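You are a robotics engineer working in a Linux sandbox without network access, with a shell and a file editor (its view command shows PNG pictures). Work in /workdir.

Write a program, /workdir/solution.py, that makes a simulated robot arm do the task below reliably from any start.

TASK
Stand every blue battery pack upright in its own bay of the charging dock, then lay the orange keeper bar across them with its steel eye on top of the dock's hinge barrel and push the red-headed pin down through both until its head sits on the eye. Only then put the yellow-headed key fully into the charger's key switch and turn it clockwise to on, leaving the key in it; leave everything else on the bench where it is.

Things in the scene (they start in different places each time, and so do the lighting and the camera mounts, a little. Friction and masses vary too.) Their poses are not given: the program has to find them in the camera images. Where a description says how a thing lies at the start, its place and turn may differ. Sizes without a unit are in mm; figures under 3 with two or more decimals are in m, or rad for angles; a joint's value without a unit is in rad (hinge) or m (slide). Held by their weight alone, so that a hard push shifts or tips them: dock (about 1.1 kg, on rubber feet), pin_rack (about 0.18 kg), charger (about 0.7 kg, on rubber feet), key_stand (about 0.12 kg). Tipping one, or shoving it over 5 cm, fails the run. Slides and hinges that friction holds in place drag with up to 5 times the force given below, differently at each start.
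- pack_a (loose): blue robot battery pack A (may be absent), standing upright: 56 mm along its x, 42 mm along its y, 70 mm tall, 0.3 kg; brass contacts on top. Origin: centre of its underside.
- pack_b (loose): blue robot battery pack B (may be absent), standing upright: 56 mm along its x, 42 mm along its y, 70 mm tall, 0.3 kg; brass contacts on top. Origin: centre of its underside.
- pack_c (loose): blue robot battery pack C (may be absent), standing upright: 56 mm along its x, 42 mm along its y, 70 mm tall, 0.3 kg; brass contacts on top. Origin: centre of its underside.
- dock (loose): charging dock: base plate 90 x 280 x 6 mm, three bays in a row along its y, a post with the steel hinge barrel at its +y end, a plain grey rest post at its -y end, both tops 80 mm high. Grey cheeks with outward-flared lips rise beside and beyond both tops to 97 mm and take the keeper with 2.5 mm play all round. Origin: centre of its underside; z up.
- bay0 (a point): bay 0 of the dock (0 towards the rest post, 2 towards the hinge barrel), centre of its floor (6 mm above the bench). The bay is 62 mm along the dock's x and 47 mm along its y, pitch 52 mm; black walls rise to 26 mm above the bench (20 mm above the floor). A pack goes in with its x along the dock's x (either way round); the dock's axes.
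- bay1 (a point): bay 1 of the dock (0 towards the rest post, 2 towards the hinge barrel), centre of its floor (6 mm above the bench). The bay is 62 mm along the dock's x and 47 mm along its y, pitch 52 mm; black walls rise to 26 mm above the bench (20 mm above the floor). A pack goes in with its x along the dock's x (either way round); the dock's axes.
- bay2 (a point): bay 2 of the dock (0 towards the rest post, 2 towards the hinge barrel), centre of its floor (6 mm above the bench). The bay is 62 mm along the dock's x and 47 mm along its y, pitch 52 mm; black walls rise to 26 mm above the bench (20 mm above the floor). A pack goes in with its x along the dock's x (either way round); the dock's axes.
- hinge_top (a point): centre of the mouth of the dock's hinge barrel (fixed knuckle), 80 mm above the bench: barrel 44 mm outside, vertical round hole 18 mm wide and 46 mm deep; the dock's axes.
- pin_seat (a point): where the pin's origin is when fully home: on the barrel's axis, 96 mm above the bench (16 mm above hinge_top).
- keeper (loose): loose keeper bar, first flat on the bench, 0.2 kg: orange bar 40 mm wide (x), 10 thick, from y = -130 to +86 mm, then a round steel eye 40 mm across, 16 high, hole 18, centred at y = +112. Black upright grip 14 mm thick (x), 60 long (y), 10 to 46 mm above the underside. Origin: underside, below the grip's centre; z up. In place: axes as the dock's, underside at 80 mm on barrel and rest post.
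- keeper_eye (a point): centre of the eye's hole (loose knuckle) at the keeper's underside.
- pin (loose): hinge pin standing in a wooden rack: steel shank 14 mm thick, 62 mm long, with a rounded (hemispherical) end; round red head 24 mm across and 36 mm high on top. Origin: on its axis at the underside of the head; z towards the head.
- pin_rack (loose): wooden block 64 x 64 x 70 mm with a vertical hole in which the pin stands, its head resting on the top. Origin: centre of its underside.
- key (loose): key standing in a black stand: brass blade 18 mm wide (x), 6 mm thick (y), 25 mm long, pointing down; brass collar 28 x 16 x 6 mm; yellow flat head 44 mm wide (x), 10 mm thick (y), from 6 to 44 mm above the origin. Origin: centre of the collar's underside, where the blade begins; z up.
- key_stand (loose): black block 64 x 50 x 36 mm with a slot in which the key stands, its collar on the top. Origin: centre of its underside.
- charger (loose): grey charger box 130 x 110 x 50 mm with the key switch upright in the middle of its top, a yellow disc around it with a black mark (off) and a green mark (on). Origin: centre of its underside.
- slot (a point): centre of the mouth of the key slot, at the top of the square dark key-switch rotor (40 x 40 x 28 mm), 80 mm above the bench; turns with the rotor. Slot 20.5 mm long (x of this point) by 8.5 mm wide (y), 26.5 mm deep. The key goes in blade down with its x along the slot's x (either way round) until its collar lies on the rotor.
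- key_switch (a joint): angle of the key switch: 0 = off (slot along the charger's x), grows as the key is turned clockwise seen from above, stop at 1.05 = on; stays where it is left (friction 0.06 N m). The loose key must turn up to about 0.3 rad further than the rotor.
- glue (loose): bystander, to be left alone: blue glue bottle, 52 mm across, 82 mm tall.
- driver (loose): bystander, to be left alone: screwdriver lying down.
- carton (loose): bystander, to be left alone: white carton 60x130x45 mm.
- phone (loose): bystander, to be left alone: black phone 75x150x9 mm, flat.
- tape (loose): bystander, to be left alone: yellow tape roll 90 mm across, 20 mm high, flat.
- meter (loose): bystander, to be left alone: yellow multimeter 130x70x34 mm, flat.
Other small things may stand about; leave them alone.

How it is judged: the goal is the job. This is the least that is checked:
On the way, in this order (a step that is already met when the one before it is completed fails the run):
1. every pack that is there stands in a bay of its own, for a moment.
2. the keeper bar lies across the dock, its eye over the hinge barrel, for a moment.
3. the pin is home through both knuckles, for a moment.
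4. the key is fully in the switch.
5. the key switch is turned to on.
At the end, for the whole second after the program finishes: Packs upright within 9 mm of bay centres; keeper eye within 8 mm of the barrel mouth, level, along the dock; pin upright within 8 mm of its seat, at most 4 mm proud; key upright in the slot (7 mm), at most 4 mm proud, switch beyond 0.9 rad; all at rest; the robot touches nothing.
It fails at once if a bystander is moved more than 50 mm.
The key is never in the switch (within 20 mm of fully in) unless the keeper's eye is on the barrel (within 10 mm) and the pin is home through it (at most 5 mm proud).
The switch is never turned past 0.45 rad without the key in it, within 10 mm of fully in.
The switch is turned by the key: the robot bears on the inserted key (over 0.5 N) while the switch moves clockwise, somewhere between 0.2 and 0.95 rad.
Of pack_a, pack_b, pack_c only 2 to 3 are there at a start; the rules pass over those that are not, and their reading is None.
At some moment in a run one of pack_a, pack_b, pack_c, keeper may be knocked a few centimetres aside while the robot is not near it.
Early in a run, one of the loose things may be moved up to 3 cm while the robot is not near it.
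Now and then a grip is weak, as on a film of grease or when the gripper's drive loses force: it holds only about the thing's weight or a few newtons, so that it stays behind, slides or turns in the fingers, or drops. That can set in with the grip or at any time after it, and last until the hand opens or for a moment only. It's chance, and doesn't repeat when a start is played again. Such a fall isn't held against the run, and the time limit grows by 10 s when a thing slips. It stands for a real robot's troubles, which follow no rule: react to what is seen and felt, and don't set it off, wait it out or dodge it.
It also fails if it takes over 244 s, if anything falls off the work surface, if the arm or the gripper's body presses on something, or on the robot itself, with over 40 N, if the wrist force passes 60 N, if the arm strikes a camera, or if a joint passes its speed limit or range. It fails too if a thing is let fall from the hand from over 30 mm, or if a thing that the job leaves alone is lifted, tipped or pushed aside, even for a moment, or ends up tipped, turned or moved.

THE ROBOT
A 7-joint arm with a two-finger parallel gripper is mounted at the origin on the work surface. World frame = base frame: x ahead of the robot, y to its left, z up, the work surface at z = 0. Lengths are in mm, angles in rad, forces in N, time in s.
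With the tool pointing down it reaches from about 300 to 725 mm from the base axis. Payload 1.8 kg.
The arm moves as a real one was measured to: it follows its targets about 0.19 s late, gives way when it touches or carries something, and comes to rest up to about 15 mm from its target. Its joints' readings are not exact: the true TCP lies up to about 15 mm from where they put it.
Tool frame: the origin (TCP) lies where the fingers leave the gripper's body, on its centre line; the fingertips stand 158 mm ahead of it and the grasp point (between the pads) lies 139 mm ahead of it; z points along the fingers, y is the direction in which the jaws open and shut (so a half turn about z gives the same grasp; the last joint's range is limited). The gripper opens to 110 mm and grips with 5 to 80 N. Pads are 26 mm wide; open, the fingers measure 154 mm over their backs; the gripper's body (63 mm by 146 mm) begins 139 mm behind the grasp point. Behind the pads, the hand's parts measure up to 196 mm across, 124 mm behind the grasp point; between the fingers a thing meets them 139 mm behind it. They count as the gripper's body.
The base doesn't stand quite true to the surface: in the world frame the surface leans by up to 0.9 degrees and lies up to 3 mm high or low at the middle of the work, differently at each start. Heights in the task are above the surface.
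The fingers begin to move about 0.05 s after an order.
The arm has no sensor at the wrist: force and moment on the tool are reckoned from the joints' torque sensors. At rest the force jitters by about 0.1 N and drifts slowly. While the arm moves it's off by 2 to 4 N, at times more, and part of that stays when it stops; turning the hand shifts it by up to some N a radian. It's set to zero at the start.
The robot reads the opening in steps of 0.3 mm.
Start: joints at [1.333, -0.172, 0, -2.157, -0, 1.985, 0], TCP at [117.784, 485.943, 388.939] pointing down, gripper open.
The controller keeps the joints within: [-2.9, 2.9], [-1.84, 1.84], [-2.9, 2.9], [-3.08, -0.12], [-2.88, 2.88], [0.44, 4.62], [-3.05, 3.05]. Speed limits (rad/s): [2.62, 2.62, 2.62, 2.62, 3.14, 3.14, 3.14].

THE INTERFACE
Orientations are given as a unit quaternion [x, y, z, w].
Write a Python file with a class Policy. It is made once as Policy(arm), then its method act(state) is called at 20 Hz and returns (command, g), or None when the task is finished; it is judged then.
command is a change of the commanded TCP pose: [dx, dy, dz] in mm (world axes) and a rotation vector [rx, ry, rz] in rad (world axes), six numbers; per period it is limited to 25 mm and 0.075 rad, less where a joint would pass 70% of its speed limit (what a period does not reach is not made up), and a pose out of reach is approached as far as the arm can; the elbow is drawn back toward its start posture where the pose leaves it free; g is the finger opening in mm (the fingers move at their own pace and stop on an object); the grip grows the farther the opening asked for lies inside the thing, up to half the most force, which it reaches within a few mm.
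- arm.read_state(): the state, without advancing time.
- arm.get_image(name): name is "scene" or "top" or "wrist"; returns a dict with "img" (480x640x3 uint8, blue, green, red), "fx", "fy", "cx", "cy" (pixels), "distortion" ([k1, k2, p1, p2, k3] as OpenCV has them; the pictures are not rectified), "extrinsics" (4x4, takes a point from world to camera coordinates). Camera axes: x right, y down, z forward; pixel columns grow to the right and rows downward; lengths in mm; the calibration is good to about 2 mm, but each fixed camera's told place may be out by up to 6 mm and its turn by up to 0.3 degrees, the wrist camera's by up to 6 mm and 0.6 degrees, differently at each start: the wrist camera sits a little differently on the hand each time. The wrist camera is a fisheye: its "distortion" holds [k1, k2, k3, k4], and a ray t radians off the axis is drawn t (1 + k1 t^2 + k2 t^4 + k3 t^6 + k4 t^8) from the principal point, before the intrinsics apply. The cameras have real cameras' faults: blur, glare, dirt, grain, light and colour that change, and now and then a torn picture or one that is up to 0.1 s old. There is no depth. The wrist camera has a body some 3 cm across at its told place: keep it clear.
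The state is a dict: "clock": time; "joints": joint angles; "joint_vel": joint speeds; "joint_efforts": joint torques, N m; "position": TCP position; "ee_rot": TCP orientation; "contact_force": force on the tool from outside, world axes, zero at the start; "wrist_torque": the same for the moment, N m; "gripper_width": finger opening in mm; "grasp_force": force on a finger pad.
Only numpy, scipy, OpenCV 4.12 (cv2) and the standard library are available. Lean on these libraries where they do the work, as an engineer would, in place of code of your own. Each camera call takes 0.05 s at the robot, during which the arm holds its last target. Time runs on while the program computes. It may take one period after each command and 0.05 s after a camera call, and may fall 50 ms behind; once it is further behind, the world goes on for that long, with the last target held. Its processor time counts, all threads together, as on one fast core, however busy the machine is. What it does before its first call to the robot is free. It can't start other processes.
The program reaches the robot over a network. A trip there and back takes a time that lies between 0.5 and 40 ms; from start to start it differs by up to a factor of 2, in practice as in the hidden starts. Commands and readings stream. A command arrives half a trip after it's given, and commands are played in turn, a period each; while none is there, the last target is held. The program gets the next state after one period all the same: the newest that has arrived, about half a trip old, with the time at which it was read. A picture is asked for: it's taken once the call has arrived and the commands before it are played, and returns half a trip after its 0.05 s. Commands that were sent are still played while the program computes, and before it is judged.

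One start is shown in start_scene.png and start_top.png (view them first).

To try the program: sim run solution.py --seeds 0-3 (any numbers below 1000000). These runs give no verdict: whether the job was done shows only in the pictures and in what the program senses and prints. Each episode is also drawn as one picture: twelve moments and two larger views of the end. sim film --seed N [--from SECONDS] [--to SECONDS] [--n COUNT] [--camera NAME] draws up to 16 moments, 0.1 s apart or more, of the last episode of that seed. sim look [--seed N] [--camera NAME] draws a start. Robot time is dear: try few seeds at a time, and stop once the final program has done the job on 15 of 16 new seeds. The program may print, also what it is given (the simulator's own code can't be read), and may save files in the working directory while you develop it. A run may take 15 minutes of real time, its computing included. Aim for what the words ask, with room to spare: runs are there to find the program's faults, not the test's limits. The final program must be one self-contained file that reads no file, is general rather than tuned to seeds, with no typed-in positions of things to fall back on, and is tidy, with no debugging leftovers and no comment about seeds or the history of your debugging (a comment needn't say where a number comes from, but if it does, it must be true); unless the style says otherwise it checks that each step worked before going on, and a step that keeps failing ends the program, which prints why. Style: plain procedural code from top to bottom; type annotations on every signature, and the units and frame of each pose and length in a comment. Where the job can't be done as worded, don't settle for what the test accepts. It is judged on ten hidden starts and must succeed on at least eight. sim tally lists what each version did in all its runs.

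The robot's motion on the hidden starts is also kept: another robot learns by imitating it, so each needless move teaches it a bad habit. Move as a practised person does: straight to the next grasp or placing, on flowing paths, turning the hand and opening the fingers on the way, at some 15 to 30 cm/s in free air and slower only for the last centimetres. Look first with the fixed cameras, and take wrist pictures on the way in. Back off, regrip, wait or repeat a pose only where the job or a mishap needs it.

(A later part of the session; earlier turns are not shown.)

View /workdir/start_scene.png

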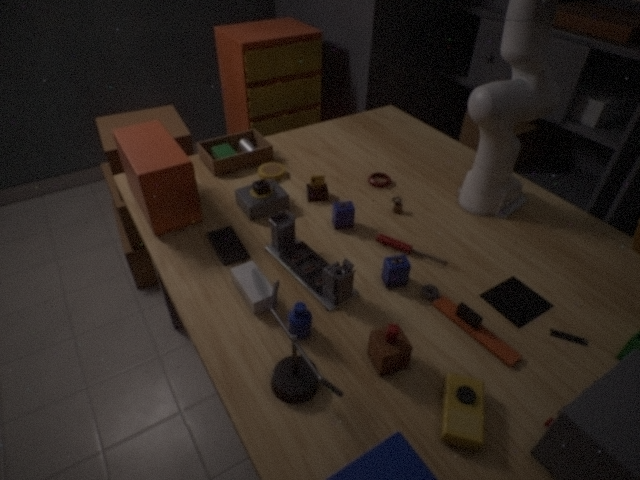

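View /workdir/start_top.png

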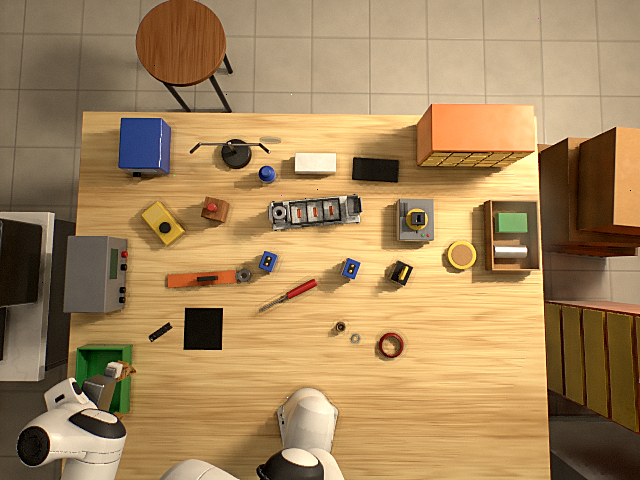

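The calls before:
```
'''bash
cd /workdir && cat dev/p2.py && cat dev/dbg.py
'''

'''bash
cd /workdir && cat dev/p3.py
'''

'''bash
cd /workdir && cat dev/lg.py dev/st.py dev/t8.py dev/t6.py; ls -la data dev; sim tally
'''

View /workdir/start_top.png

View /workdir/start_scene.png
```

```text


# ------------------------------------------------------------------------ robot and things

class Mishap(Exception):
    """A step went wrong; it can be tried again."""


class Failure(Exception):
    """The job cannot go on."""


UNSEEN = np.array([12, 12, 8, 0.012, 0.012, 0.04])  # mm, rad: spread of a pose not seen from the wrist


@dataclass(eq=False)
class Thing:
    name: str
    shape: Shape
    height: float  # mm, of its origin above the bench
    period: float  # rad, the turn about the vertical after which it looks the same
    pose: Array = field(default_factory=lambda: np.eye(4))
    covariance: Array = field(default_factory=lambda: np.diag(UNSEEN ** 2))
    seen_from: Array | None = None  # pose of the TCP at the last wrist picture that showed it


@dataclass
class Robot:
    arm: Any
    state: dict
    hand: Array  # pose of the TCP, as read
    path: Array  # pose of the TCP on the planned path
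    commanded: Array  # pose of the TCP, as commanded
    opening: float  # mm, as commanded
    velocity: Array = field(default_factory=lambda: np.zeros(6))  # of the path; mm/s, rad/s
    trail: list[tuple[float, Array]] = field(default_factory=list)  # times and poses of TIP on the path
    behind: Array = field(default_factory=lambda: np.zeros(6))  # mm, rad: error beyond the arm's lag
    trim: Array = field(default_factory=lambda: np.zeros(6))  # mm, rad: the integral of that error
    lead: Array = field(default_factory=lambda: np.zeros(6))  # mm, rad: the whole correction for it
    slack: Array = field(default_factory=lambda: np.zeros(7))  # -1 to 1: which way each joint is driven
    mount: Array = field(default_factory=lambda: np.eye(4))  # wrist camera's pose, tool frame
    told_mount: Array = field(default_factory=lambda: np.eye(4))  # the same, as the arm tells it
    things: list[Thing] = field(default_factory=list)  # all but the one in the hand
    held: Thing | None = None  # its pose is in the tool frame
    held_width: float = 0.0  # mm
    load: float = 0.0  # N, the weight in the hand
    offsets: list[Array] = field(default_factory=list)  # mm, wrist camera's fixes less the top's
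    bench_z: float = 0.0  # mm, where the wrist camera last saw the bench


# ------------------------------------------------------------------------------- the servo

PERIOD = 0.05  # s
TIP = pose_of((0, 0, 170))  # tool frame: the point that the servo keeps on its path
FLANGE = (0, 0, -83.5)  # mm, tool frame
# Per joint: link length (mm), offset (mm) and twist (rad), in modified Denavit-Hartenberg form.
LINKS = ((0, 333, 0), (0, 0, -np.pi / 2), (0, 316, np.pi / 2), (82.5, 0, np.pi / 2),
         (-82.5, 384, -np.pi / 2), (0, 0, np.pi / 2), (88, 0, np.pi / 2))
# The arm acts as if its joints and its flange hung from their targets on springs, against dry
# friction and a steady torque. These figures were fitted to recorded moves; in N, m, s and rad.
JOINT_SPRINGS = np.array([32, 24, 40, 20, 28, 20, 8])
FLANGE_SPRINGS = np.repeat([380, 13.4], 3)
FRICTION = np.array([0.55, 1.0, 0.4, 0.75, 0.7, 0.5, 0.33])
STEADY_TORQUE = np.array([0.3, -0.9, 0, 0.36, 0, 0.11, -0.05])
ELBOW_RETURN = 0.75  # 1/s
PAR = dict(ki=2.1, kp=0.3, kr=1.5, delta=0.003, hs=1.0, rate=0.7, lag=0.11, delay=0.11, calm=10, leak=0.3, vin=32, hslow=14, hfast=70, vdown=150, az=40, axy=36, brake=450, gain=5)


def tcp_pose(state: dict) -> Array:
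    return pose_of(state["position"], Rotation.from_quat(state["ee_rot"]).as_rotvec())


def jacobian_at(joints: Array, point: Array) -> Array:
    """Shift (mm) of a point that moves with the hand, and the hand's turn (rad), per joint rad."""
    frame, frames = np.eye(4), []
    for (length, offset, twist), angle in zip(LINKS, joints):
        frame = frame @ pose_of((length, 0, 0), (twist, 0, 0)) @ pose_of((0, 0, offset), (0, 0, angle))
        frames.append(frame[:3, 2:].T)
    axes, origins = np.swapaxes(frames, 0, 1)
    return np.c_[np.cross(axes, point - origins), axes].T


def path_correction(robot: Robot, firmness: Any) -> Array:
    """What to add to the path (mm, rad) for the error that the arm's lag does not explain."""
    now, tip = robot.state["clock"], robot.path @ TIP
    robot.trail = [entry for entry in robot.trail if entry[0] > now - 0.6] or [(now - 1, tip)]
    times, offsets = zip(*((time, difference(tip, pose)) for time, pose in robot.trail))
    lags = PAR['delay'] + PAR['lag'] * np.array([0.3, 0.8, 1.2, 1.7])
    lag = np.array([np.interp(now - lags, times, axis).mean() for axis in np.transpose(offsets)])
    robot.behind = difference(robot.hand @ TIP, nudged(tip, lag))
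    calm = 1 / (1 + (np.linalg.norm(lag * (1, 1, 0.3, 0, 0, 100)) / PAR['calm']) ** 2)
    error, most = calm * firmness * robot.behind, np.repeat([15, 0.04], 3)
    growth = np.repeat([PAR['ki'], PAR['kr']], 3) * error - PAR['leak'] * (1 - calm) * robot.trim
    robot.trim = np.clip(robot.trim + PERIOD * growth, -most, most)
    return robot.trim + PAR['kp'] * error


def friction_correction(robot: Robot, motion: Array) -> Array:
    """What to add to the path (mm, rad) so that load and friction let this motion of TIP happen."""
    joints = robot.state["joints"]
    at_tip = jacobian_at(joints, apply(robot.hand, TIP[:3, 3]))
    at_flange = jacobian_at(joints, apply(robot.hand, FLANGE)) / np.repeat([1000, 1], 3)[:, None]
    inverse = np.linalg.pinv(at_tip)
    elbow = -(np.eye(7) - inverse @ at_tip)[2] * joints[2] * ELBOW_RETURN * PERIOD
    robot.slack = np.clip(robot.slack + np.clip((inverse @ motion + elbow) / PAR['delta'], -PAR['rate'], PAR['rate']), -1, 1)
    torque = PAR['hs'] * FRICTION * robot.slack + STEADY_TORQUE + at_flange[2] * robot.load
    stiffness = np.diag(JOINT_SPRINGS) + at_flange.T * FLANGE_SPRINGS @ at_flange
    return at_tip @ np.linalg.solve(stiffness, torque)


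def step(robot: Robot, velocity: Any, firmness: Any = 1.0) -> Steps:
    """Advance the path a period, speeding up toward this velocity (mm/s, rad/s), and command it.

    `firmness`, 0 to 1 for all six axes or for each, is how hard the arm is held to the path.
    """
    change = velocity - robot.velocity
    for axes, most in ((np.s_[:2], PAR['axy']), (np.s_[2:3], PAR['az']), (np.s_[3:], 0.2)):
        robot.velocity[axes] += change[axes] / max(1, np.linalg.norm(change[axes]) / most)
    lead = path_correction(robot, firmness)
    friction = friction_correction(robot, robot.velocity * PERIOD + lead - robot.lead)
    tip = nudged(robot.path @ TIP, robot.velocity * PERIOD)
    robot.path, robot.lead = tip @ np.linalg.inv(TIP), lead
    robot.trail.append((robot.state["clock"], tip))
    command = difference(robot.commanded, nudged(tip, lead + friction) @ np.linalg.inv(TIP))
    command /= max(1, np.linalg.norm(command[:3]) / 24, np.linalg.norm(command[3:]) / 0.072)
    robot.commanded = nudged(robot.commanded, command)
    yield command, robot.opening
    robot.hand = tcp_pose(robot.state)
    if robot.held and robot.state["gripper_width"] < robot.held_width - 4:
        let_go(robot)
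        raise Mishap("it slipped out of the fingers")


def pause(robot: Robot, periods: int) -> Steps:
    for _ in range(periods):
        yield from step(robot, np.zeros(6), 0.0)


def relax(robot: Robot) -> None:
    """Restart the path from where the hand is, so that it stops pushing."""
    robot.path, robot.trail, robot.velocity = robot.hand.copy(), [], np.zeros(6)


def let_go(robot: Robot) -> None:
    """Count the held thing among those on the bench again, where it is now."""
    thing, robot.held, robot.load = robot.held, None, 0.0
    thing.pose, thing.seen_from = robot.hand @ thing.pose, None
    thing.height = thing.pose[2, 3] - robot.bench_z
    robot.things.append(thing)


# ---- development logging
import pickle, os, time, traceback, copy
np.set_printoptions(precision=1, suppress=True, linewidth=200)
LOG = dict(steps=[], shots=[], ev=[])
def debug(kind, *a):
    t = LOG['steps'][-1]['state']['clock'] if LOG['steps'] else 0
    n = len(LOG['shots']) - 1
    a = [copy.copy(x) for x in a]
    a = [(x.name, x.pose.copy()) if isinstance(x, Thing) else (x.camera if isinstance(x, Picture) else x) for x in a]
    LOG['ev'].append((t, n, kind, a))
    if kind in ('found', 'placed', 'note'): print('%.1f' % t, kind, *[(x[0], x[1][:3, 3]) if isinstance(x, tuple) else (np.round(x, 2) if isinstance(x, float) else x) for x in a])
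    if kind == 'grip': print('%.1f' % t, kind, a[0][0], a[1][:3, 3], '%.1f %.0f' % tuple(a[2:]))
class Arm2:
    def __init__(s, arm): s.arm = arm
    def read_state(s): return s.arm.read_state()
    def get_image(s, n):
        d = s.arm.get_image(n); LOG['shots'].append((n, len(LOG['steps']), d)); return d
P0 = Policy
class Policy(P0):
    def __init__(s, arm): super().__init__(Arm2(arm))
    def act(s, state):
        t = time.process_time()
        try: c = super().act(state)
        except Exception: print(traceback.format_exc()); c = None
        r = s.robot
        LOG['steps'].append(dict(state=state, cmd=c, path=r.path.copy(), commanded=r.commanded.copy(), behind=r.behind.copy(), cpu=time.process_time() - t, vel=r.velocity.copy(), held=None if r.held is None else (r.held.name, r.held.pose.copy())))
        if c is None:
            LOG['mount'] = r.mount; LOG['told'] = r.told_mount
            top = [d for n, _, d in LOG['shots'] if n == 'top'][0]
            f = '/workdir/data/run_%05d.pkl' % (int(abs(top['extrinsics'][:3, 3].sum()) * 1000) % 100000)
            LOG['shots'] = [(n, k, dict(d, img=cv2.imencode('.jpg', d['img'], [cv2.IMWRITE_JPEG_QUALITY, 93, cv2.IMWRITE_JPEG_SAMPLING_FACTOR, cv2.IMWRITE_JPEG_SAMPLING_FACTOR_444])[1])) for n, k, d in LOG['shots'][:260]]
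            pickle.dump(LOG, open(f, 'wb')); print(f)
        return c
```

```text


# -------------------------------------------------------------------------------- looking

TRACKED = np.array([4, 4, 4, 0.012, 0.012, 0.025])  # mm, rad: spread of a pose from one look to the next
SLIPPED = np.array([1.5, 0.7, 8, 0.005, 0.06, 0.005])  # mm, rad, tool frame: of a pose in the fingers


def fixed_picture(robot: Robot, name: str) -> Picture:
    shot = robot.arm.get_image(name)
    robot.state = robot.arm.read_state()
    robot.hand = tcp_pose(robot.state)
    return picture_of(shot, np.linalg.inv(shot["extrinsics"]))


def wrist_picture(robot: Robot) -> tuple[Picture, Array]:
    """A wrist picture and the TCP's pose when it was taken."""
    picture = fixed_picture(robot, "wrist")
    hand = picture.camera @ np.linalg.inv(robot.told_mount)
    picture.camera = hand @ robot.mount
    hide_hand(picture, hand, robot.state["gripper_width"])
    return picture, hand


def radius_of(shape: Shape, pose: Array) -> float:
    """How far (mm) the shape at this pose reaches from the vertical through its origin."""
    return float(np.linalg.norm((outline(shape, pose) - pose[:3, 3])[:, :2], axis=1).max())


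def survey(picture: Picture, thing: Thing, windows: list, count: int) -> list[tuple[float, Array]]:
    """Places that look like the thing at any heading, best first: (score up to 2, pose).

    Each window is (x, y, half its size along x, along y), in mm.
    """
    radius = radius_of(thing.shape, thing.pose)
    cell = 3 + radius / 20
    turns = np.linspace(0, thing.period, int(thing.period * radius / cell / 2.4), endpoint=False)
    matches = []
    for x, y, *window in windows:
        centred = thing.pose.copy()
        centred[:2, 3] = x, y
        matches += search(picture, thing.shape, centred, window, turns, cell, count)
    matches = [match for match in matches if 260 < np.linalg.norm(match[1][:2, 3]) < 780]
    found = []
    for _, pose in sorted(matches, key=lambda match: -match[0])[:count]:
        for score, pose in search(picture, thing.shape, pose, (cell, cell), turns[1] * np.array([-0.4, 0, 0.4]), cell / 2):
            pose, _, share = fit(picture, thing.shape, pose, [], np.array([5, 5, 2, 0.003, 0.003, 0.1]), 4)
            if all(np.linalg.norm((pose - other)[:2, 3]) > 30 for _, other in found):
                found.append((score + share, pose))
    return sorted(found, key=lambda match: -match[0])


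def hole_contrast(picture: Picture, dock: Array) -> float:
    """How much darker than a ring around it the barrel's hole is, if the dock has this pose."""
    angle = np.linspace(0, 2 * np.pi, 16, endpoint=False)
    circle = np.c_[np.cos(angle), np.sin(angle), 0 * angle]
    centres = np.array([[(x, HINGE_Y + y, 80)] for x in (-2, 0, 2) for y in (-2, 0, 2)])
    hole, ring = (sample(picture.image, project(picture, apply(dock, centres + radius * circle)))[..., 0]
                  for radius in (4, 15))
    return float((np.percentile(ring, 25, axis=1) - hole.mean(axis=1)).max())


def surroundings(robot: Robot, hand: Array, point: Array, skip: Thing) -> list[tuple[Shape, Array]]:
    """Shapes and poses of the other things near a point and in the hand."""
    scene = [(thing.shape, thing.pose) for thing in robot.things if thing is not skip
             and np.linalg.norm(outline(thing.shape, thing.pose) - point, axis=1).min() < 130]
    if robot.held and robot.held is not skip:
        scene.append((robot.held.shape, hand @ robot.held.pose))
    return scene


def is_vacant(robot: Robot, pose: Array, thing: Thing) -> bool:
    """Whether no other thing of this thing's kind is known to stand at this pose."""
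    return all(np.linalg.norm((other.pose - pose)[:2, 3]) > 30 for other in robot.things
               if other is not thing and other.name == thing.name)


def acquire(robot: Robot, thing: Thing, picture: Picture, others: list) -> tuple[Array, Array, float]:
    """As `fit`, for a thing that may have been moved some centimetres since it was last seen."""
    radius, spread = radius_of(thing.shape, thing.pose), TRACKED * (1, 1, 2, 1, 1, 2)
    fits = [fit(picture, thing.shape, thing.pose, others, spread)] if thing.seen_from is not None else []
    for score, pose in search(picture, thing.shape, thing.pose, (65, 65), np.zeros(1), 2 + radius / 60, 2):
        known = fits and np.linalg.norm((fits[0][0] - pose)[:2, 3]) < 6
        if score > 0.45 and is_vacant(robot, pose, thing):
            fits += [] if known else [fit(picture, thing.shape, pose, others, spread)]
            break
    return max(fits, key=lambda result: result[2], default=(thing.pose, np.eye(6), 0.0))


def share_offset(robot: Robot, thing: Thing, pose: Array) -> None:
    """Shift the things that only a fixed camera has seen by what the wrist camera finds them off."""
    before = np.median(robot.offsets or [np.zeros(3)], axis=0)
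    robot.offsets.append(np.clip(before + (pose - thing.pose)[:3, 3], -20, 20))
    for other in robot.things:
        if other.seen_from is None:
            other.pose[:3, 3] += np.median(robot.offsets, axis=0) - before


def track(robot: Robot, thing: Thing, picture: Picture, hand: Array, misses: int | None) -> bool:
    """Refine the thing's pose from a wrist picture; whether the picture showed it.

    `misses` counts the pictures that have failed to show it on this approach; None once one has.
    """
    others = surroundings(robot, hand, thing.pose[:3, 3], thing)
    if misses is None:
        pose, covariance, share = fit(picture, thing.shape, thing.pose, others, TRACKED)
    else:
        pose, covariance, share = acquire(robot, thing, picture, others)
    if share < 0.4 and misses and thing.seen_from is None:
        for _, start in survey(picture, thing, [(*thing.pose[:2, 3], 80, 80)], 2):
            if is_vacant(robot, start, thing):
                pose, covariance, share = fit(picture, thing.shape, start, others, TRACKED)
                break
    debug('track', thing, picture, hand, thing.pose, pose, covariance, share)
    if share < (0.4 if thing.seen_from is None and thing.shape is not DOCK else 0.22):
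        return False
    if thing.seen_from is None:
        share_offset(robot, thing, pose)
    if thing.seen_from is None or np.linalg.norm((pose - thing.pose)[:2, 3]) > 10:
        thing.pose, thing.covariance = pose, np.diag(UNSEEN ** 2)
    else:
        # The joints' errors change with the arm's posture, and with them where the thing seems to be.
        moved = difference(thing.seen_from, hand)
        drift = 0.02 * np.linalg.norm(moved[:3]) + 2 * np.linalg.norm(moved[3:]) + 0.2
        thing.covariance += np.diag(np.repeat([drift, drift / 250], 3) ** 2)
    # A picture may be a little old, which puts the thing off along the camera's motion.
    smear = 0.03 * jacobian_at(robot.state["joints"], pose[:3, 3]) @ robot.state["joint_vel"]
    noise = 3 * covariance + np.outer(smear, smear) + np.diag(np.repeat([0.3, 0.002], 3) ** 2)
    gain = thing.covariance @ np.linalg.inv(thing.covariance + noise)
    thing.pose = nudged(thing.pose, gain @ difference(thing.pose, pose))
    thing.covariance = (np.eye(6) - gain) @ thing.covariance
    thing.seen_from, robot.bench_z = hand, thing.pose[2, 3] - thing.height
    return True


def track_held(robot: Robot, picture: Picture, hand: Array) -> None:
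    """Take up the held thing's new pose if it has slid or turned in the fingers."""
    held, to_tool = robot.held, np.linalg.inv(hand)
    in_tool = Picture(picture.image, picture.lens, robot.mount, picture.clear)
    others = [(shape, to_tool @ pose) for shape, pose in surroundings(robot, hand, apply(hand, held.pose[:3, 3]), held)]
    pose, covariance, share = fit(in_tool, held.shape, held.pose, others, SLIPPED, 9)
    debug('held', held, in_tool, hand, held.pose, pose, covariance, share)
    change = difference(held.pose, pose)
    if share > 0.3 and (np.linalg.norm(change[:3]) > 5 or abs(change[4]) > 0.06):
        debug('note', 'slid', change)
        held.pose = pose


# --------------------------------------------------------------------------------- moving

FINGERTIPS = 158.0  # mm, tool z
CRUISE = 280.0  # mm/s
TURN_RATE = 1.25  # rad/s
TWIST_LIMIT = 2.85  # rad between the hand's heading and its bearing from the base
DOWN = pose_of(turn=(np.pi, 0, 0))  # the hand's axes when it points down at heading 0
ALONG_Z = np.array([0, 0, 1.0, 0, 0, 0])


def turned(angle: float) -> Array:
    return pose_of(turn=(0, 0, angle))


def upright(pose: Array, point: Any = (0, 0, 0)) -> Array:
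    """The level pose, with this pose's heading, at a point (mm) of this pose's frame."""
    return pose_of(apply(pose, point), (0, 0, yaw_of(pose)))


def twist_of(hand: Array) -> float:
    """The hand's heading less its bearing from the base (rad): about minus the last joint's angle."""
    return wrapped(np.arctan2(hand[0, 1], -hand[1, 1]) - np.arctan2(hand[1, 3], hand[0, 3]))


def heading_of(hand: Array) -> float:
    """The hand's heading (rad), with the whole turns that the last joint's range gives it."""
    return twist_of(hand) + np.arctan2(hand[1, 3], hand[0, 3])


def skyline(robot: Robot, start: Array, end: Array, margin: float) -> float:
    """The height (mm above the bench) of the tallest known thing within `margin` mm of a track."""
    line, top = np.linspace(start[:2], end[:2], 25), 0.0
    for thing in robot.things:
        corners = outline(thing.shape, thing.pose)
        near = np.linalg.norm(corners[:, None, :2] - line, axis=2).min(axis=1) < margin
        top = max([top, *(corners[near, 2] - thing.pose[2, 3] + thing.height)])
    return top


def pace(distance: float, top: float, braking: float = 500) -> float:
    """The signed speed, up to `top`, from which a signed distance is closed smoothly."""
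    return np.sign(distance) * min(top, np.sqrt(2 * braking * abs(distance)), PAR['gain'] * abs(distance))


def toward(robot: Robot, goal: Array) -> tuple[Array, Array]:
    """What the path has left to cover (mm, rad) to a pose of the TCP, and the velocity for it."""
    turn = (0, 0, 0, 0, 0, heading_of(goal) - heading_of(robot.path))
    left = difference(nudged(robot.path, turn), goal) + turn
    left[:3] = ((goal - robot.path) @ TIP)[:3, 3]
    spin = pace(np.linalg.norm(left[3:]), TURN_RATE, 2.5) * unit(left[3:])
    if twist_of(robot.path) * np.sign(spin[2]) > TWIST_LIMIT + 0.05:
        spin[2] = 0
    across = pace(np.linalg.norm(left[:2]), CRUISE, PAR['brake']) * unit(left[:2])
    return left, np.r_[across, pace(left[2], 220), spin]


def height_over(robot: Robot, goal: Array) -> float:
    """How far (mm) the hand is above a pose of the TCP."""
    return float(((robot.hand - goal) @ TIP)[2, 3])


def lift(robot: Robot, rise: float, speed: float) -> Steps:
    """Go straight up until the path has risen by this much (mm); it is still moving at the end."""
    top = robot.path[2, 3] + rise
    while robot.path[2, 3] < top:
        yield from step(robot, ALONG_Z * speed)


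def climb(robot: Robot, goal: Array, least: float) -> Generator[Command, None, float]:
    """Rise clear of the things around, curving toward a pose of the TCP as soon as there is room.

    Returns the height (mm) of TIP, at least `least` above the goal's, at which to cross over.
    """
    points = outline(robot.held.shape, robot.held.pose) if robot.held else np.zeros((0, 3))
    points = np.vstack([points, [(x, y, FINGERTIPS) for x in (-13, 13) for y in (-60, 60)]]) - TIP[:3, 3]
    points = np.vstack([points @ pose[:3, :3].T for pose in (robot.path, goal)])
    base, radius = robot.bench_z - points[:, 2].min(), np.linalg.norm(points[:, :2], axis=1).max()
    start, end = (robot.path @ TIP)[:3, 3], (goal @ TIP)[:3, 3]
    crossing = max(base + max(skyline(robot, start, end, radius + 30), 82) + 20, end[2] + least)
    free = min(base + max(skyline(robot, start, start, radius + 10), 45), crossing - 22)
    while (robot.path @ TIP)[2, 3] < crossing - 6 and np.linalg.norm((end - start)[:2]) > 15:
        height = (robot.path @ TIP)[2, 3]
        velocity = toward(robot, goal)[1] * np.interp(height, (free, crossing), (0, 1))
        velocity[2] = pace(crossing + 10 - height, 220)
        yield from step(robot, velocity)
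    return crossing


def in_view(robot: Robot, thing: Thing) -> bool:
    """Whether the wrist camera has the thing in front of it, beyond the fingers."""
    x, y, z = apply(np.linalg.inv(robot.hand @ robot.mount), thing.pose[:3, 3])
    return z > 0 and abs(x) < 0.5 * z and -0.7 * z < y < 0.1 * z


def approach(robot: Robot, target: Thing, goal: Callable[[], Array], funnel: tuple, lever: float,
             speed: float, opening: float) -> Generator[Command, None, Array]:
    """Cross over and come down toward `goal()`, a pose of the TCP, watching the target on the way.

    `funnel` pairs how well the hand must be lined up (mm) with how low it may then come (mm above
    the goal); its heading counts at a radius of `lever` mm. This ends at the funnel's first
    height, going down at `speed` mm/s, and returns the force reading there (N, world axes).
    """
    errors, heights = zip(*funnel)
    mouth = heights[0]
    crossing = (yield from climb(robot, goal(), heights[-1] + 10)) - (goal() @ TIP)[2, 3]
    robot.opening = opening
    rest = first = robot.state["contact_force"]
    since_look, misses, seen, seen_at, waited = 9, 0, 0, np.inf, 0.0
    for _ in range(int(12 / PERIOD)):
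        aim = goal()
        left, velocity = toward(robot, aim)
        off = left + robot.behind
        miss = np.linalg.norm(off[:2]) + lever * abs(off[5]) + 30 * np.linalg.norm(left[3:5])
        height = -left[2]
        waited += PERIOD * (height < mouth + 6)
        if height < mouth + 4 and seen >= 2 and miss < errors[0] * (1 + waited):
            return rest
        floor = np.interp(miss, (*errors, 45), (*heights, crossing))
        floor = max(floor, heights[-1]) if seen < 2 else floor - 8 * (floor < mouth + 1)
        most = np.interp(height - mouth, (0, PAR['hslow'], PAR['hfast']), (speed, speed + 10, PAR['vdown']))
        velocity[2] = -max(pace(height - floor, most), 0)
        if miss < errors[-1] and seen >= 2:  # joints that keep moving do not stick
            velocity[2] = min(velocity[2], -pace(height - mouth, 15))
        elif miss > 20 and height < floor - 8:
            velocity[2] = pace(floor - height, 120)
        debug('move', miss, height, height_over(robot, aim), off, seen)
        yield from step(robot, velocity)

        force = robot.state["contact_force"]
        if force[2] - rest[2] > 9 or np.linalg.norm(force - first) > 22:
            raise Mishap(f"the hand ran into something on its way to the {target.name}")
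        rest = rest + 0.25 * (force - rest)
        since_look += 1
        height, distance = height_over(robot, aim), np.linalg.norm(left[:2])
        due = since_look >= 5 and (seen < 2 or seen_at > mouth + 28 and height < min(seen_at - 18, mouth + 38))
        if due and (distance < 25 or distance < 150 and in_view(robot, target) and seen < 1):
            picture, hand = wrist_picture(robot)
            if track(robot, target, picture, hand, None if seen else misses):
                seen, seen_at = seen + 1, height
            else:
                misses += distance < 25
            if robot.held and seen > 1:
                track_held(robot, picture, hand)
            if misses > 4:
                raise Mishap(f"the {target.name} is not where it was")
            since_look = 0
    raise Mishap(f"the hand could not be lined up with the {target.name}")


def press_home(robot: Robot, goal: Array, depth: float, rest: Array) -> Generator[Command, None, bool]:
    """Push the held thing down to a pose of the TCP, `depth` mm below the mouth that takes it.

    The hand gives way sideways, and wriggles if the thing catches. Returns whether it was felt to
    bottom; `rest` is the force reading (N, world axes) in free air.
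    """
    touched, firm, caught = False, 0, 0.0
    for _ in range(int(8 / PERIOD)):
        force, height = robot.state["contact_force"] - rest, height_over(robot, goal)
        touched = touched or force[2] > 3.5
        firm = firm + 1 if force[2] > 4.5 and height < 4.5 else 0
        caught += PERIOD * (force[2] > 4.5 and not firm)
        if firm >= 3 or height < -7:
            relax(robot)
            return firm >= 3
        if caught > 2:
            relax(robot)
            raise Mishap(f"the {robot.held.name} caught {height:.0f} mm short of its place")
        left, velocity = toward(robot, goal)
        if touched:
            sideways = np.linalg.norm(force[:2])
            velocity[:2] = 4 * np.clip(sideways - 1, 0, 4) * unit(force[:2])
            if force[2] > 4.5 and not firm and caught > 0.25:
                phase = 2 * np.pi * caught / 0.8
                velocity[:2] += 18 * np.array([np.cos(phase), np.sin(phase)])
                velocity[5] += 0.25 * np.cos(phase) * (radius_of(robot.held.shape, robot.held.pose) < 50)
        elif height > depth:
            rest = rest + 0.1 * force
        quick = np.interp(-left[2], (0, 10, depth - 26, depth - 16), (32, 70, 70, 32)) if depth > 40 else 34
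        velocity[2] = -np.clip(8 * (10 - force[2]), -20, quick)
        debug('move', caught, -left[2], height, left + robot.behind, int(touched))
        yield from step(robot, velocity, (1 - touched) * np.array([1, 1, 0.3, 1, 1, 1]))
    raise Mishap(f"the {robot.held.name} would not go down")


# ------------------------------------------------------------------- picking and placing

@dataclass(frozen=True)
class Part:
    """How a loose thing is handled. Lengths are in mm, in its own frame."""
    name: str
    shape: Shape
    weight: float  # N
    width: float  # between the pads
    jaws: float  # rad, the hand's heading less the part's
    tips: float  # z to which the fingertips reach down
    top: float  # z of what the fingers pass on their way there
    pull: float  # how far it has to be drawn straight up out of its holder
    lever: float  # radius at which its heading matters in its place
    funnel: tuple  # for `approach` to its place; the first height is 3 above the mouth


PACK_PART = Part("pack", PACK, 3.0, 56, np.pi / 2, 36, 71, 0, 30, ((1.5, 23), (6, 50), (9, 85)))
KEEPER_PART = Part("keeper", KEEPER, 2.0, 14, np.pi / 2, 16, 46, 0, 120, ((2.5, 20), (12, 35)))
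PIN_PART = Part("pin", PIN, 1.0, 24, 0, 7, 36, 62, 0, ((2, 65), (12, 80)))
KEY_PART = Part("key", KEY, 0.4, 10, 0, 12, 44, 25, 12, ((1, 28), (10, 42)))


def hand_at(pose: Array, tips: float, turn: float) -> Array:
    """The TCP's pose with the fingertips at z = `tips` (mm) of a pose, turned (rad) about its z."""
    return upright(pose, (0, 0, tips)) @ turned(turn) @ DOWN @ pose_of((0, 0, -FINGERTIPS))


def easiest(robot: Robot, hands: list[Array], next_heading: float) -> int:
    """Which of these poses of the TCP takes the least turning, there and on to a heading (rad)."""
    now = heading_of(robot.path)
    return int(np.argmin([(heading_of(hand) - now) ** 2 + (heading_of(hand) - next_heading) ** 2
                          + 1e3 * (abs(twist_of(hand)) > TWIST_LIMIT) for hand in hands]))


def grip(robot: Robot, thing: Thing, part: Part, goal: Callable[[], Array], depth: float) -> Steps:
    """Bring the open fingers to `goal()`, down the last `depth` mm of the thing, and close them."""
    funnel = ((4, depth + 2), (12, depth + 22))
    rest = yield from approach(robot, thing, goal, funnel, part.width / 2 + 10, 65, part.width + 22)
    aim = goal()
    for _ in range(int(3 / PERIOD)):
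        velocity = toward(robot, aim)[1]
        velocity[2] = max(1.4 * velocity[2], -75)
        yield from step(robot, velocity)
        if robot.state["contact_force"][2] - rest[2] > 8:
            raise Mishap(f"the fingers came down on something at the {thing.name}")
        if height_over(robot, aim) < 4:
            break
    robot.opening = max(part.width - 10, 0)
    for _ in range(12):
        yield from step(robot, toward(robot, aim)[1], float(robot.state["grasp_force"] < 1))
        if robot.state["grasp_force"] > 30:
            break
    width = robot.state["gripper_width"]
    debug('grip', thing, np.linalg.inv(robot.hand) @ thing.pose, width, robot.state["grasp_force"])
    if abs(width - part.width + 1.5) > 4 or robot.state["grasp_force"] < 20:
        raise Mishap(f"the fingers did not get a firm hold of the {thing.name}")


def pick(robot: Robot, thing: Thing, part: Part, next_heading: float) -> Steps:
    """Take the part that this thing is, or holds, out of its place from above."""
    turns = part.jaws + np.arange(0, 2 * np.pi, np.pi / 12 if part is PIN_PART else np.pi)
    hands = [hand_at(thing.pose, part.tips, turn) for turn in turns]
    choice = easiest(robot, hands, next_heading)
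    if part is KEEPER_PART and abs(twist_of(hands[0])) < TWIST_LIMIT:
        choice = 0  # the camera is then on the side of the eye
    heading = heading_of(hands[choice])

    def goal() -> Array:
        """Follows the thing's heading, whichever of its like-looking turns a picture gives."""
        nonlocal turn
        slip = heading - yaw_of(thing.pose) - turn
        turn += slip if part is PIN_PART else np.pi * round(slip / np.pi)
        return hand_at(thing.pose, part.tips, turn)

    turn = turns[choice]
    yield from grip(robot, thing, part, goal, part.top - part.tips)
    # The pads have centred the part and squared it up.
    position = apply(np.linalg.inv(robot.hand), apply(thing.pose, (0, 0, part.tips + 12))) * (1, 0, 1)
    axes = DOWN @ turned(-turn if part is KEEPER_PART else -part.jaws)
    pose = pose_of(position) @ axes @ pose_of((0, 0, -part.tips - 12))
    if thing.shape is part.shape:
        robot.things.remove(thing)
    robot.held = Thing(part.name, part.shape, 0, 2 * np.pi if part is KEEPER_PART else np.pi, pose)
    robot.held_width, robot.load = robot.state["gripper_width"], part.weight
    yield from lift(robot, part.pull, 130)


def place(robot: Robot, part: Part, target: Thing, seat: Array, aside: Any) -> Generator[Command, None, bool]:
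    """Put the held part into its seat, a pose in the target's frame; whether it was felt to bottom.

    It is aimed `aside` (mm, tool frame) of where the pictures put the seat.
    """
    def goal() -> Array:
        return upright(target.pose @ seat) @ np.linalg.inv(robot.held.pose) @ pose_of(aside)

    rest = yield from approach(robot, target, goal, part.funnel, part.lever, PAR['vin'], robot.opening)
    felt = yield from press_home(robot, goal(), part.funnel[0][1] - 3, rest)
    debug('placed', robot.held, felt, height_over(robot, goal()))
    return felt


def release(robot: Robot) -> Generator[Command, None, Thing]:
    """Open the fingers; returns the thing that they held."""
    thing = robot.held
    yield from pause(robot, 2)
    let_go(robot)
    robot.opening = robot.held_width + 22
    yield from pause(robot, 2)
    return thing


def is_seated(robot: Robot, thing: Thing, target: Thing, seat: Array, felt: bool) -> bool:
    """Whether a wrist picture bears out that the thing is in its seat (a pose, target's frame)."""
    picture, hand = wrist_picture(robot)
    others = surroundings(robot, hand, thing.pose[:3, 3], thing)
    spread = np.array([3, 3, 8, 0.02, 0.02, 0.02])
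    pose, covariance, share = fit(picture, thing.shape, thing.pose, others, spread, 9)
    error = difference(target.pose @ seat, pose)
    debug('note', 'check', thing.name, error * [1, 1, 1, 57, 57, 57], share)
    return felt


SHIFTS = ((0, 0, 0), (0, 0, 0), (2, 0, 0), (-2, 0, 0), (0, 2, 0), (0, -2, 0))  # mm, tool frame


def install(robot: Robot, thing: Thing, part: Part, target: Thing, seat: Array, finish: Callable[[], Steps] | None = None) -> Steps:
    for aside in SHIFTS:
        try:
            if not robot.held:
                yield from pick(robot, thing, part, yaw_of(target.pose @ seat) + part.jaws)
                if thing.shape is part.shape: thing = robot.held
                loose = robot.held
            felt = yield from place(robot, part, target, seat, aside)
            if finish: yield from finish()
            yield from release(robot)
            is_seated(robot, loose, target, seat, felt)
            return
        except Mishap as mishap:
            print(f"{robot.state['clock']:.1f} s, {part.name}: {mishap}.")
            if not robot.held:
                robot.opening = 90
                yield from pause(robot, 4)
                wrist_picture(robot)
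            yield from lift(robot, 40, 150)
            if 'slipped' in str(mishap):
                yield from pause(robot, 25)
                wrist_picture(robot); fixed_picture(robot, 'top'); fixed_picture(robot, 'scene')
                raise Failure('slip')
    raise Failure(f"the {part.name} could not be put in its place")


def turn_key(robot: Robot) -> Steps:
    start, rest = heading_of(robot.hand), robot.state["contact_force"]
    goal = robot.hand @ turned(1.33)
    torques = []
    for _ in range(int(5 / PERIOD)):
        angle = start - heading_of(robot.hand)
        velocity = -ALONG_Z * 20 * (len(torques) < 5)
        velocity[5] = -np.interp(start - heading_of(robot.path), (0.95, 1.25, 1.42), (0.95, 0.35, 0))
        yield from step(robot, velocity, 0.0)
        torques.append(robot.state["wrist_torque"][2])
        if angle > 1.34 or angle > 1.1 and torques[-1] - min(torques[-6:]) > 0.15:
            break
    debug('note', 'turned', angle, np.array(torques[-12:]) * 100)
    relax(robot)
    wrist_picture(robot)


def job(robot: Robot) -> Steps:
    shot = robot.arm.get_image("wrist")
    robot.told_mount = np.linalg.inv(shot["extrinsics"] @ robot.hand)
    robot.mount, share = wrist_mount(shot, robot.told_mount, robot.state["gripper_width"])
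    top = fixed_picture(robot, "top")
    dock, keeper = Thing("dock", DOCK, 0, 2 * np.pi), Thing("keeper", KEEPER, 0, 2 * np.pi)
    rack, stand = Thing("pin", RACK, 70, np.pi / 2), Thing("key", STAND, 36, np.pi)
    charger = Thing("charger", CHARGER, 80, 2 * np.pi)
    robot.things = [dock, keeper, rack, stand, charger]
    reach = [(470, y, 290, 195) for y in (-380, 0, 380)]
    scores = []
    for thing in robot.things:
        thing.pose[2, 3] = thing.height
        score, pose = survey(top, thing, reach, 3)[0]
        if score < 0.95:
            score, pose = max((score, pose), survey(fixed_picture(robot, "scene"), thing, reach, 3)[0], key=lambda match: match[0])
        thing.pose = pose
        scores.append(score)
    dock.pose = max(dock.pose, dock.pose @ turned(np.pi), key=lambda pose: hole_contrast(top, pose))
    packs = [Thing("pack", PACK, 0, np.pi, pose) for score, pose in survey(top, Thing("pack", PACK, 0, np.pi), reach, 4) if score > 1.15]
    debug('note', 'scores', np.array(scores) * 10, len(packs), share)
    robot.things += packs
    for y in BAY_Y[:len(packs)]:
        pack = min(packs, key=lambda p: np.linalg.norm((p.pose - robot.hand)[:2, 3]))
        packs.remove(pack)
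        yield from install(robot, pack, PACK_PART, dock, pose_of((0, y, 6)))
    yield from install(robot, keeper, KEEPER_PART, dock, pose_of((0, 0, 80)))
    yield from install(robot, rack, PIN_PART, dock, pose_of((0, HINGE_Y, 96)))
    yield from install(robot, stand, KEY_PART, charger, turned(np.pi * round(yaw_of(charger.pose) / np.pi)), lambda: turn_key(robot))
    yield from lift(robot, 50, 150)
    yield from pause(robot, 8)
    wrist_picture(robot)


class Policy:
    def __init__(self, arm: Any) -> None:
        self.arm, self.robot, self.steps = arm, None, None

    def act(self, state: dict) -> Command | None:
        if self.robot is None:
            hand = tcp_pose(state)
            self.robot = Robot(self.arm, state, hand, hand.copy(), hand.copy(), state["gripper_width"])
            self.steps = job(self.robot)
        self.robot.state = state
        try:
            return next(self.steps, None)
        except Failure as failure:
            print(f"Stopped: {failure}.")
            return None
```

```text
import sys,pickle,glob,os; sys.path.insert(0,'dev')
from sol import *
np.set_printoptions(precision=1,suppress=True,linewidth=220)
def load(k):
    L=pickle.load(open('data/run_%s.pkl'%k,'rb'))
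    for n,i,d in L['shots']: d['img']=cv2.imdecode(d['img'],1)
    return L
def eul(p): return np.degrees(Rotation.from_matrix(p[:3,:3]).as_euler('xyz'))
if __name__=='__main__':
    L=load(sys.argv[1]); t0,t1=map(float,sys.argv[2:4]); kinds=sys.argv[4].split(',')
    S={s['state']['clock']:s for s in L['steps']}; T=sorted(S)
    for t,n,k,a in L['ev']:
        if t0<=t<=t1 and k in kinds:
            s=S[T[min(T.index(t)+1,len(T)-1)]]; st=s['state']
            if k=='move': print('%.2f miss %5.1f h %6.1f real %6.1f'%(t,*a[:3]),a[3]*[1,1,1,57,57,57],a[4],'F',st['contact_force'],'v',s['vel'][:3].round(),'w %.1f g %.0f cpu %.0f'%(st['gripper_width'],st['grasp_force'],s['cpu']*1e3))
            elif k in('track','held'):
                (nm,p0),cam,hand,start,p,cov,sh=a
                print('%.2f #%d %s %s'%(t,n,k,nm),'prior',p0[:3,3],'fit',p[:3,3],eul(p),'sd',np.sqrt(np.diag(cov))[:3],'share %.2f'%sh,'hand',hand[:3,3].round(),'cpu %.0f'%(s['cpu']*1e3))
            else: print('%.2f'%t,k,a)
def wpic(L,n):
    nm,k,sh=L['shots'][n]; hand=np.linalg.inv(L['told']@sh['extrinsics']); pic=picture_of(sh,hand@L['mount'])
    hide_hand(pic,hand,L['steps'][min(k,len(L['steps'])-1)]['state']['gripper_width']); return pic,hand
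def draw(pic,shape,pose,others=(),k=5,half=(80,70),at=None,alpha=None):
    c=project(pic,pose[:3,3] if at is None else at).astype(int); x0=int(np.clip(c[0]-half[0],0,640-2*half[0])); y0=int(np.clip(c[1]-half[1],0,480-2*half[1]))
    im=pic.lens['img'][y0:y0+2*half[1],x0:x0+2*half[0]]; im=cv2.convertScaleAbs(cv2.resize(im,None,fx=k,fy=k,interpolation=cv2.INTER_CUBIC),alpha=alpha or 220/np.percentile(im,98))
    e=edges_in_view(pic,shape,pose,list(others))
    for p in project(pic,e.points): cv2.circle(im,tuple(int(v) for v in (p-(x0,y0)+.5)*k),1,(0,255,0),-1)
    return im
def tile(ims,n,f):
    ims=ims+[ims[0]*0]*(-len(ims)%n); cv2.imwrite(f,np.vstack([np.hstack(ims[i:i+n]) for i in range(0,len(ims),n)]))
from lg import *
L=pickle.load(open('data/run_%s.pkl'%sys.argv[1],'rb')); t0,t1=map(float,sys.argv[2:4]); k=int(sys.argv[4]) if len(sys.argv)>4 else 1
for s in L['steps'][::k]:
    st=s['state']
    if t0<=st['clock']<=t1:
        h=tcp_pose(st); print('%.2f'%st['clock'],(h@TIP)[:3,3],'path',((s['path']-h)@TIP)[:3,3],'cmd',((s['commanded']-h)@TIP)[:3,3],'yaw %.3f %.3f'%(yaw_of(h),yaw_of(s['path'])),'F',st['contact_force'],'T %.2f %.2f %.2f'%tuple(st['wrist_torque']),'w %.1f g %.0f'%(st['gripper_width'],st['grasp_force']))
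from lg import *
ims=[]
for key in ('96390','24576','25879'):
    L=load(key); ch=[a for t,n,k,a in L['ev'] if k=='track' and a[0][0]=='charger'][-1][4]
    N=len(L['shots'])
    for n in range(N-3,N):
        pic,hand=wpic(L,n); kp=upright(ch); kp=kp@turned(heading_of(hand)-yaw_of(kp))
        case,cov,sh=fit(pic,CASE,ch,[(ROTOR,ch@turned(-1)),(KEY,kp)],np.array([5,5,4,.008,.008,.1]),12)
        kp=case@turned(heading_of(hand)-yaw_of(case))
        o=[fit(pic,ROTOR,case@turned(-a),[(CASE,case),(KEY,kp)],np.array([.7,.7,.7,.002,.002,.15]),5) for a in (.15,.45,.75,1.05)]
        k=fit(pic,KEY,kp,[(CASE,case),(ROTOR,o[-1][0])],np.array([.7,.7,8,.01,.01,.08]),8)
        print(key,n,'case',difference(ch,case)*[1,1,1,57,57,57],'%.2f'%sh,'rotor',['%.2f %.2f'%(wrapped(yaw_of(case)-yaw_of(p)),s) for p,_,s in o],'key',difference(kp,k[0])*[1,1,1,57,57,57],'%.2f sd %.1f'%(k[2],k[1][2,2]**.5))
        ims.append(draw(pic,ROTOR,max(o,key=lambda r:r[2])[0],[(KEY,kp)],k=4,half=(70,60)))
tile(ims,3,'pics/a.png')
import sys,pickle,glob,time; sys.path.insert(0,'dev')
from sol import *
np.set_printoptions(precision=2,suppress=True,linewidth=170)
S=[Thing('pack',PACK,0,np.pi),Thing("dock", DOCK, 0, 2 * np.pi), Thing("keeper", KEEPER, 0, 2 * np.pi),Thing("pin", RACK, 70, np.pi / 2), Thing("key", STAND, 36, np.pi),Thing("charger", CHARGER, 80, 2 * np.pi)]
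ims=[]
for f in sorted(glob.glob('data/start_*.pkl')):
    d=pickle.load(open(f,'rb')); sh=d['top'][0]; pic=picture_of(sh,np.linalg.inv(sh['extrinsics']))
    sc=d['scene'][0]; ps=picture_of(sc,np.linalg.inv(sc['extrinsics']))
    p=survey(pic,S[1],3)[0][1]
    if abs(yaw_of(p))>1.5: p=p@turned(np.pi)
    o=[]
    for y in (112,-112):
        a=np.linspace(0,6.28,16,endpoint=False); best=-1e9
        for dx in (-2,0,2):
          for dy in (-2,0,2):
            v=[sample(pic.image,project(pic,apply(p,np.c_[dx+r*np.cos(a),dy+y+r*np.sin(a),a*0+80]))[None])[0,:,0] for r in (4,15)]
            best=max(best,np.percentile(v[1],25)-v[0].mean())
        o.append(best)
        X,Y=np.meshgrid(np.arange(-45,45,.5),np.arange(-45,45,.5)); ims.append(cv2.remap(sh['img'],project(pic,apply(p,np.stack([X,Y+y,X*0+80],-1))).astype(np.float32),None,2))
    s=''
    for th in S:
        m=survey(ps,th,4); t=survey(pic,th,3)
        s+=' %s '%th.name+' '.join('%.2f%s'%(a,'*' if min(np.linalg.norm((b-q)[:2,3]) for w,q in t if w>min(1,t[0][0]-.01))<25 else '') for a,b in m[:4 if th.name=='pack' else 2])
    print(f[11:14],np.array(o),s)
cv2.imwrite('pics/a.png',np.vstack([np.hstack(ims[i:i+8]) for i in range(0,32,8)]))
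data:
total 181728
drwxr-xr-x 2 agent agent     4096 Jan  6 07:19 .
drwxr-xr-x 5 agent agent     4096 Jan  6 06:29 ..
-rw-r--r-- 1 agent agent  5862961 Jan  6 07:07 old_25879.pkl
-rw-r--r-- 1 agent agent      416 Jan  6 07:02 plant.npy
-rw-r--r-- 1 agent agent  4494415 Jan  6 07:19 run_24576.pkl
-rw-r--r-- 1 agent agent  5303768 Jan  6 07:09 run_25879.pkl
-rw-r--r-- 1 agent agent  6130911 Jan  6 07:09 run_86527.pkl
-rw-r--r-- 1 agent agent  3621123 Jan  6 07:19 run_92363.pkl
-rw-r--r-- 1 agent agent  3851359 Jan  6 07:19 run_95697.pkl
-rw-r--r-- 1 agent agent  4139947 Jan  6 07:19 run_96390.pkl
-rw-r--r-- 1 agent agent  8298241 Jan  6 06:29 start_000_1142.pkl
-rw-r--r-- 1 agent agent  8298241 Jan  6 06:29 start_001_1143.pkl
-rw-r--r-- 1 agent agent  8298241 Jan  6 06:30 start_002_2244.pkl
-rw-r--r-- 1 agent agent  8298241 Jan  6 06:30 start_003_2246.pkl
-rw-r--r-- 1 agent agent  8298241 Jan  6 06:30 start_004_2249.pkl
-rw-r--r-- 1 agent agent  8298241 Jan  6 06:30 start_005_2245.pkl
-rw-r--r-- 1 agent agent  8298241 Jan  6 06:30 start_006_4015.pkl
-rw-r--r-- 1 agent agent  8298241 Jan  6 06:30 start_007_4201.pkl
-rw-r--r-- 1 agent agent  8298241 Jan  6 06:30 start_008_4204.pkl
-rw-r--r-- 1 agent agent  8298241 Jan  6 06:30 start_009_4207.pkl
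-rw-r--r-- 1 agent agent  8298241 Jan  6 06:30 start_010_5710.pkl
-rw-r--r-- 1 agent agent  8298241 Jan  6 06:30 start_011_6164.pkl
-rw-r--r-- 1 agent agent  8298241 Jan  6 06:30 start_012_6182.pkl
-rw-r--r-- 1 agent agent  8298241 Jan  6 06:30 start_013_6316.pkl
-rw-r--r-- 1 agent agent  8298241 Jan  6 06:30 start_014_7338.pkl
-rw-r--r-- 1 agent agent  8298241 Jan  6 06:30 start_015_8033.pkl
-rw-r--r-- 1 agent agent 19878677 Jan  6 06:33 survey.pkl

dev:
total 296
drwxr-xr-x 2 agent agent  4096 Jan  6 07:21 .
drwxr-xr-x 5 agent agent  4096 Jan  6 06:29 ..
-rw-r--r-- 1 agent agent   566 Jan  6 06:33 a.py
-rw-r--r-- 1 agent agent   502 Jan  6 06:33 b.py
-rw-r--r-- 1 agent agent  1581 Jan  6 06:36 c.py
-rw-r--r-- 1 agent agent  2028 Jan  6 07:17 dbg.py
-rw-r--r-- 1 agent agent   649 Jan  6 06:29 grab.py
-rw-r--r-- 1 agent agent   887 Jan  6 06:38 ident.py
-rw-r--r-- 1 agent agent   999 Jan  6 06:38 ident2.py
-rw-r--r-- 1 agent agent  3387 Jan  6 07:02 ident3.py
-rw-r--r-- 1 agent agent  1015 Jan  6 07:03 ident4.py
-rw-r--r-- 1 agent agent   419 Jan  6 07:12 ident5.py
-rw-r--r-- 1 agent agent   596 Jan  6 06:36 kin.py
-rw-r--r-- 1 agent agent  2144 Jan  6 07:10 lg.py
-rw-r--r-- 1 agent agent   840 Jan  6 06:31 m.py
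-rw-r--r-- 1 agent agent   100 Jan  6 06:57 mk.sh
-rw-r--r-- 1 agent agent 24475 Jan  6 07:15 p1.py
-rw-r--r-- 1 agent agent  7704 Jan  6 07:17 p2.py
-rw-r--r-- 1 agent agent 27995 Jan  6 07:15 p3.py
-rw-r--r-- 1 agent agent  1603 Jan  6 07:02 plant.py
-rw-r--r-- 1 agent agent  1261 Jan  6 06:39 rect.py
-rw-r--r-- 1 agent agent 62202 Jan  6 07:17 run.py
-rw-r--r-- 1 agent agent 60174 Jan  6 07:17 sol.py
-rw-r--r-- 1 agent agent   528 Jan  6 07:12 st.py
-rw-r--r-- 1 agent agent  2302 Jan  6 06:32 survey.py
-rw-r--r-- 1 agent agent   746 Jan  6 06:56 t1.py
-rw-r--r-- 1 agent agent  1930 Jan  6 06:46 t2.py
-rw-r--r-- 1 agent agent  1057 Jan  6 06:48 t3.py
-rw-r--r-- 1 agent agent  3784 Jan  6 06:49 t4.py
-rw-r--r-- 1 agent agent  3335 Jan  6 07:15 t5.py
-rw-r--r-- 1 agent agent  1561 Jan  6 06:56 t6.py
-rw-r--r-- 1 agent agent  1519 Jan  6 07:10 t7.py
-rw-r--r-- 1 agent agent  1012 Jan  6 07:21 t8.py
version 1, dev/grab.py: 16 runs, on seeds 0-15; peak wrist force 0 N, highest fall 0 mm, largest shift of a thing to be left alone 0 mm
version 2, dev/survey.py: 1 runs, on seeds 1; peak wrist force 8 N, highest fall 0 mm, largest shift of a thing to be left alone 0 mm
version 3, dev/run.py: 1 runs, on seeds 1; peak wrist force 6 N, highest fall 0 mm, largest shift of a thing to be left alone 0 mm
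version 4, dev/run.py: 1 runs, on seeds 1; peak wrist force 6 N, highest fall 0 mm, largest shift of a thing to be left alone 0 mm
version 5, dev/run.py: 2 runs, on seeds 0-1; peak wrist force 11 N, highest fall 5 mm, largest shift of a thing to be left alone 0 mm
version 6, dev/run.py: 4 runs, on seeds 2-5; peak wrist force 12 N, highest fall 0 mm, largest shift of a thing to be left alone 0 mm
The program as it stands hasn't run.
```

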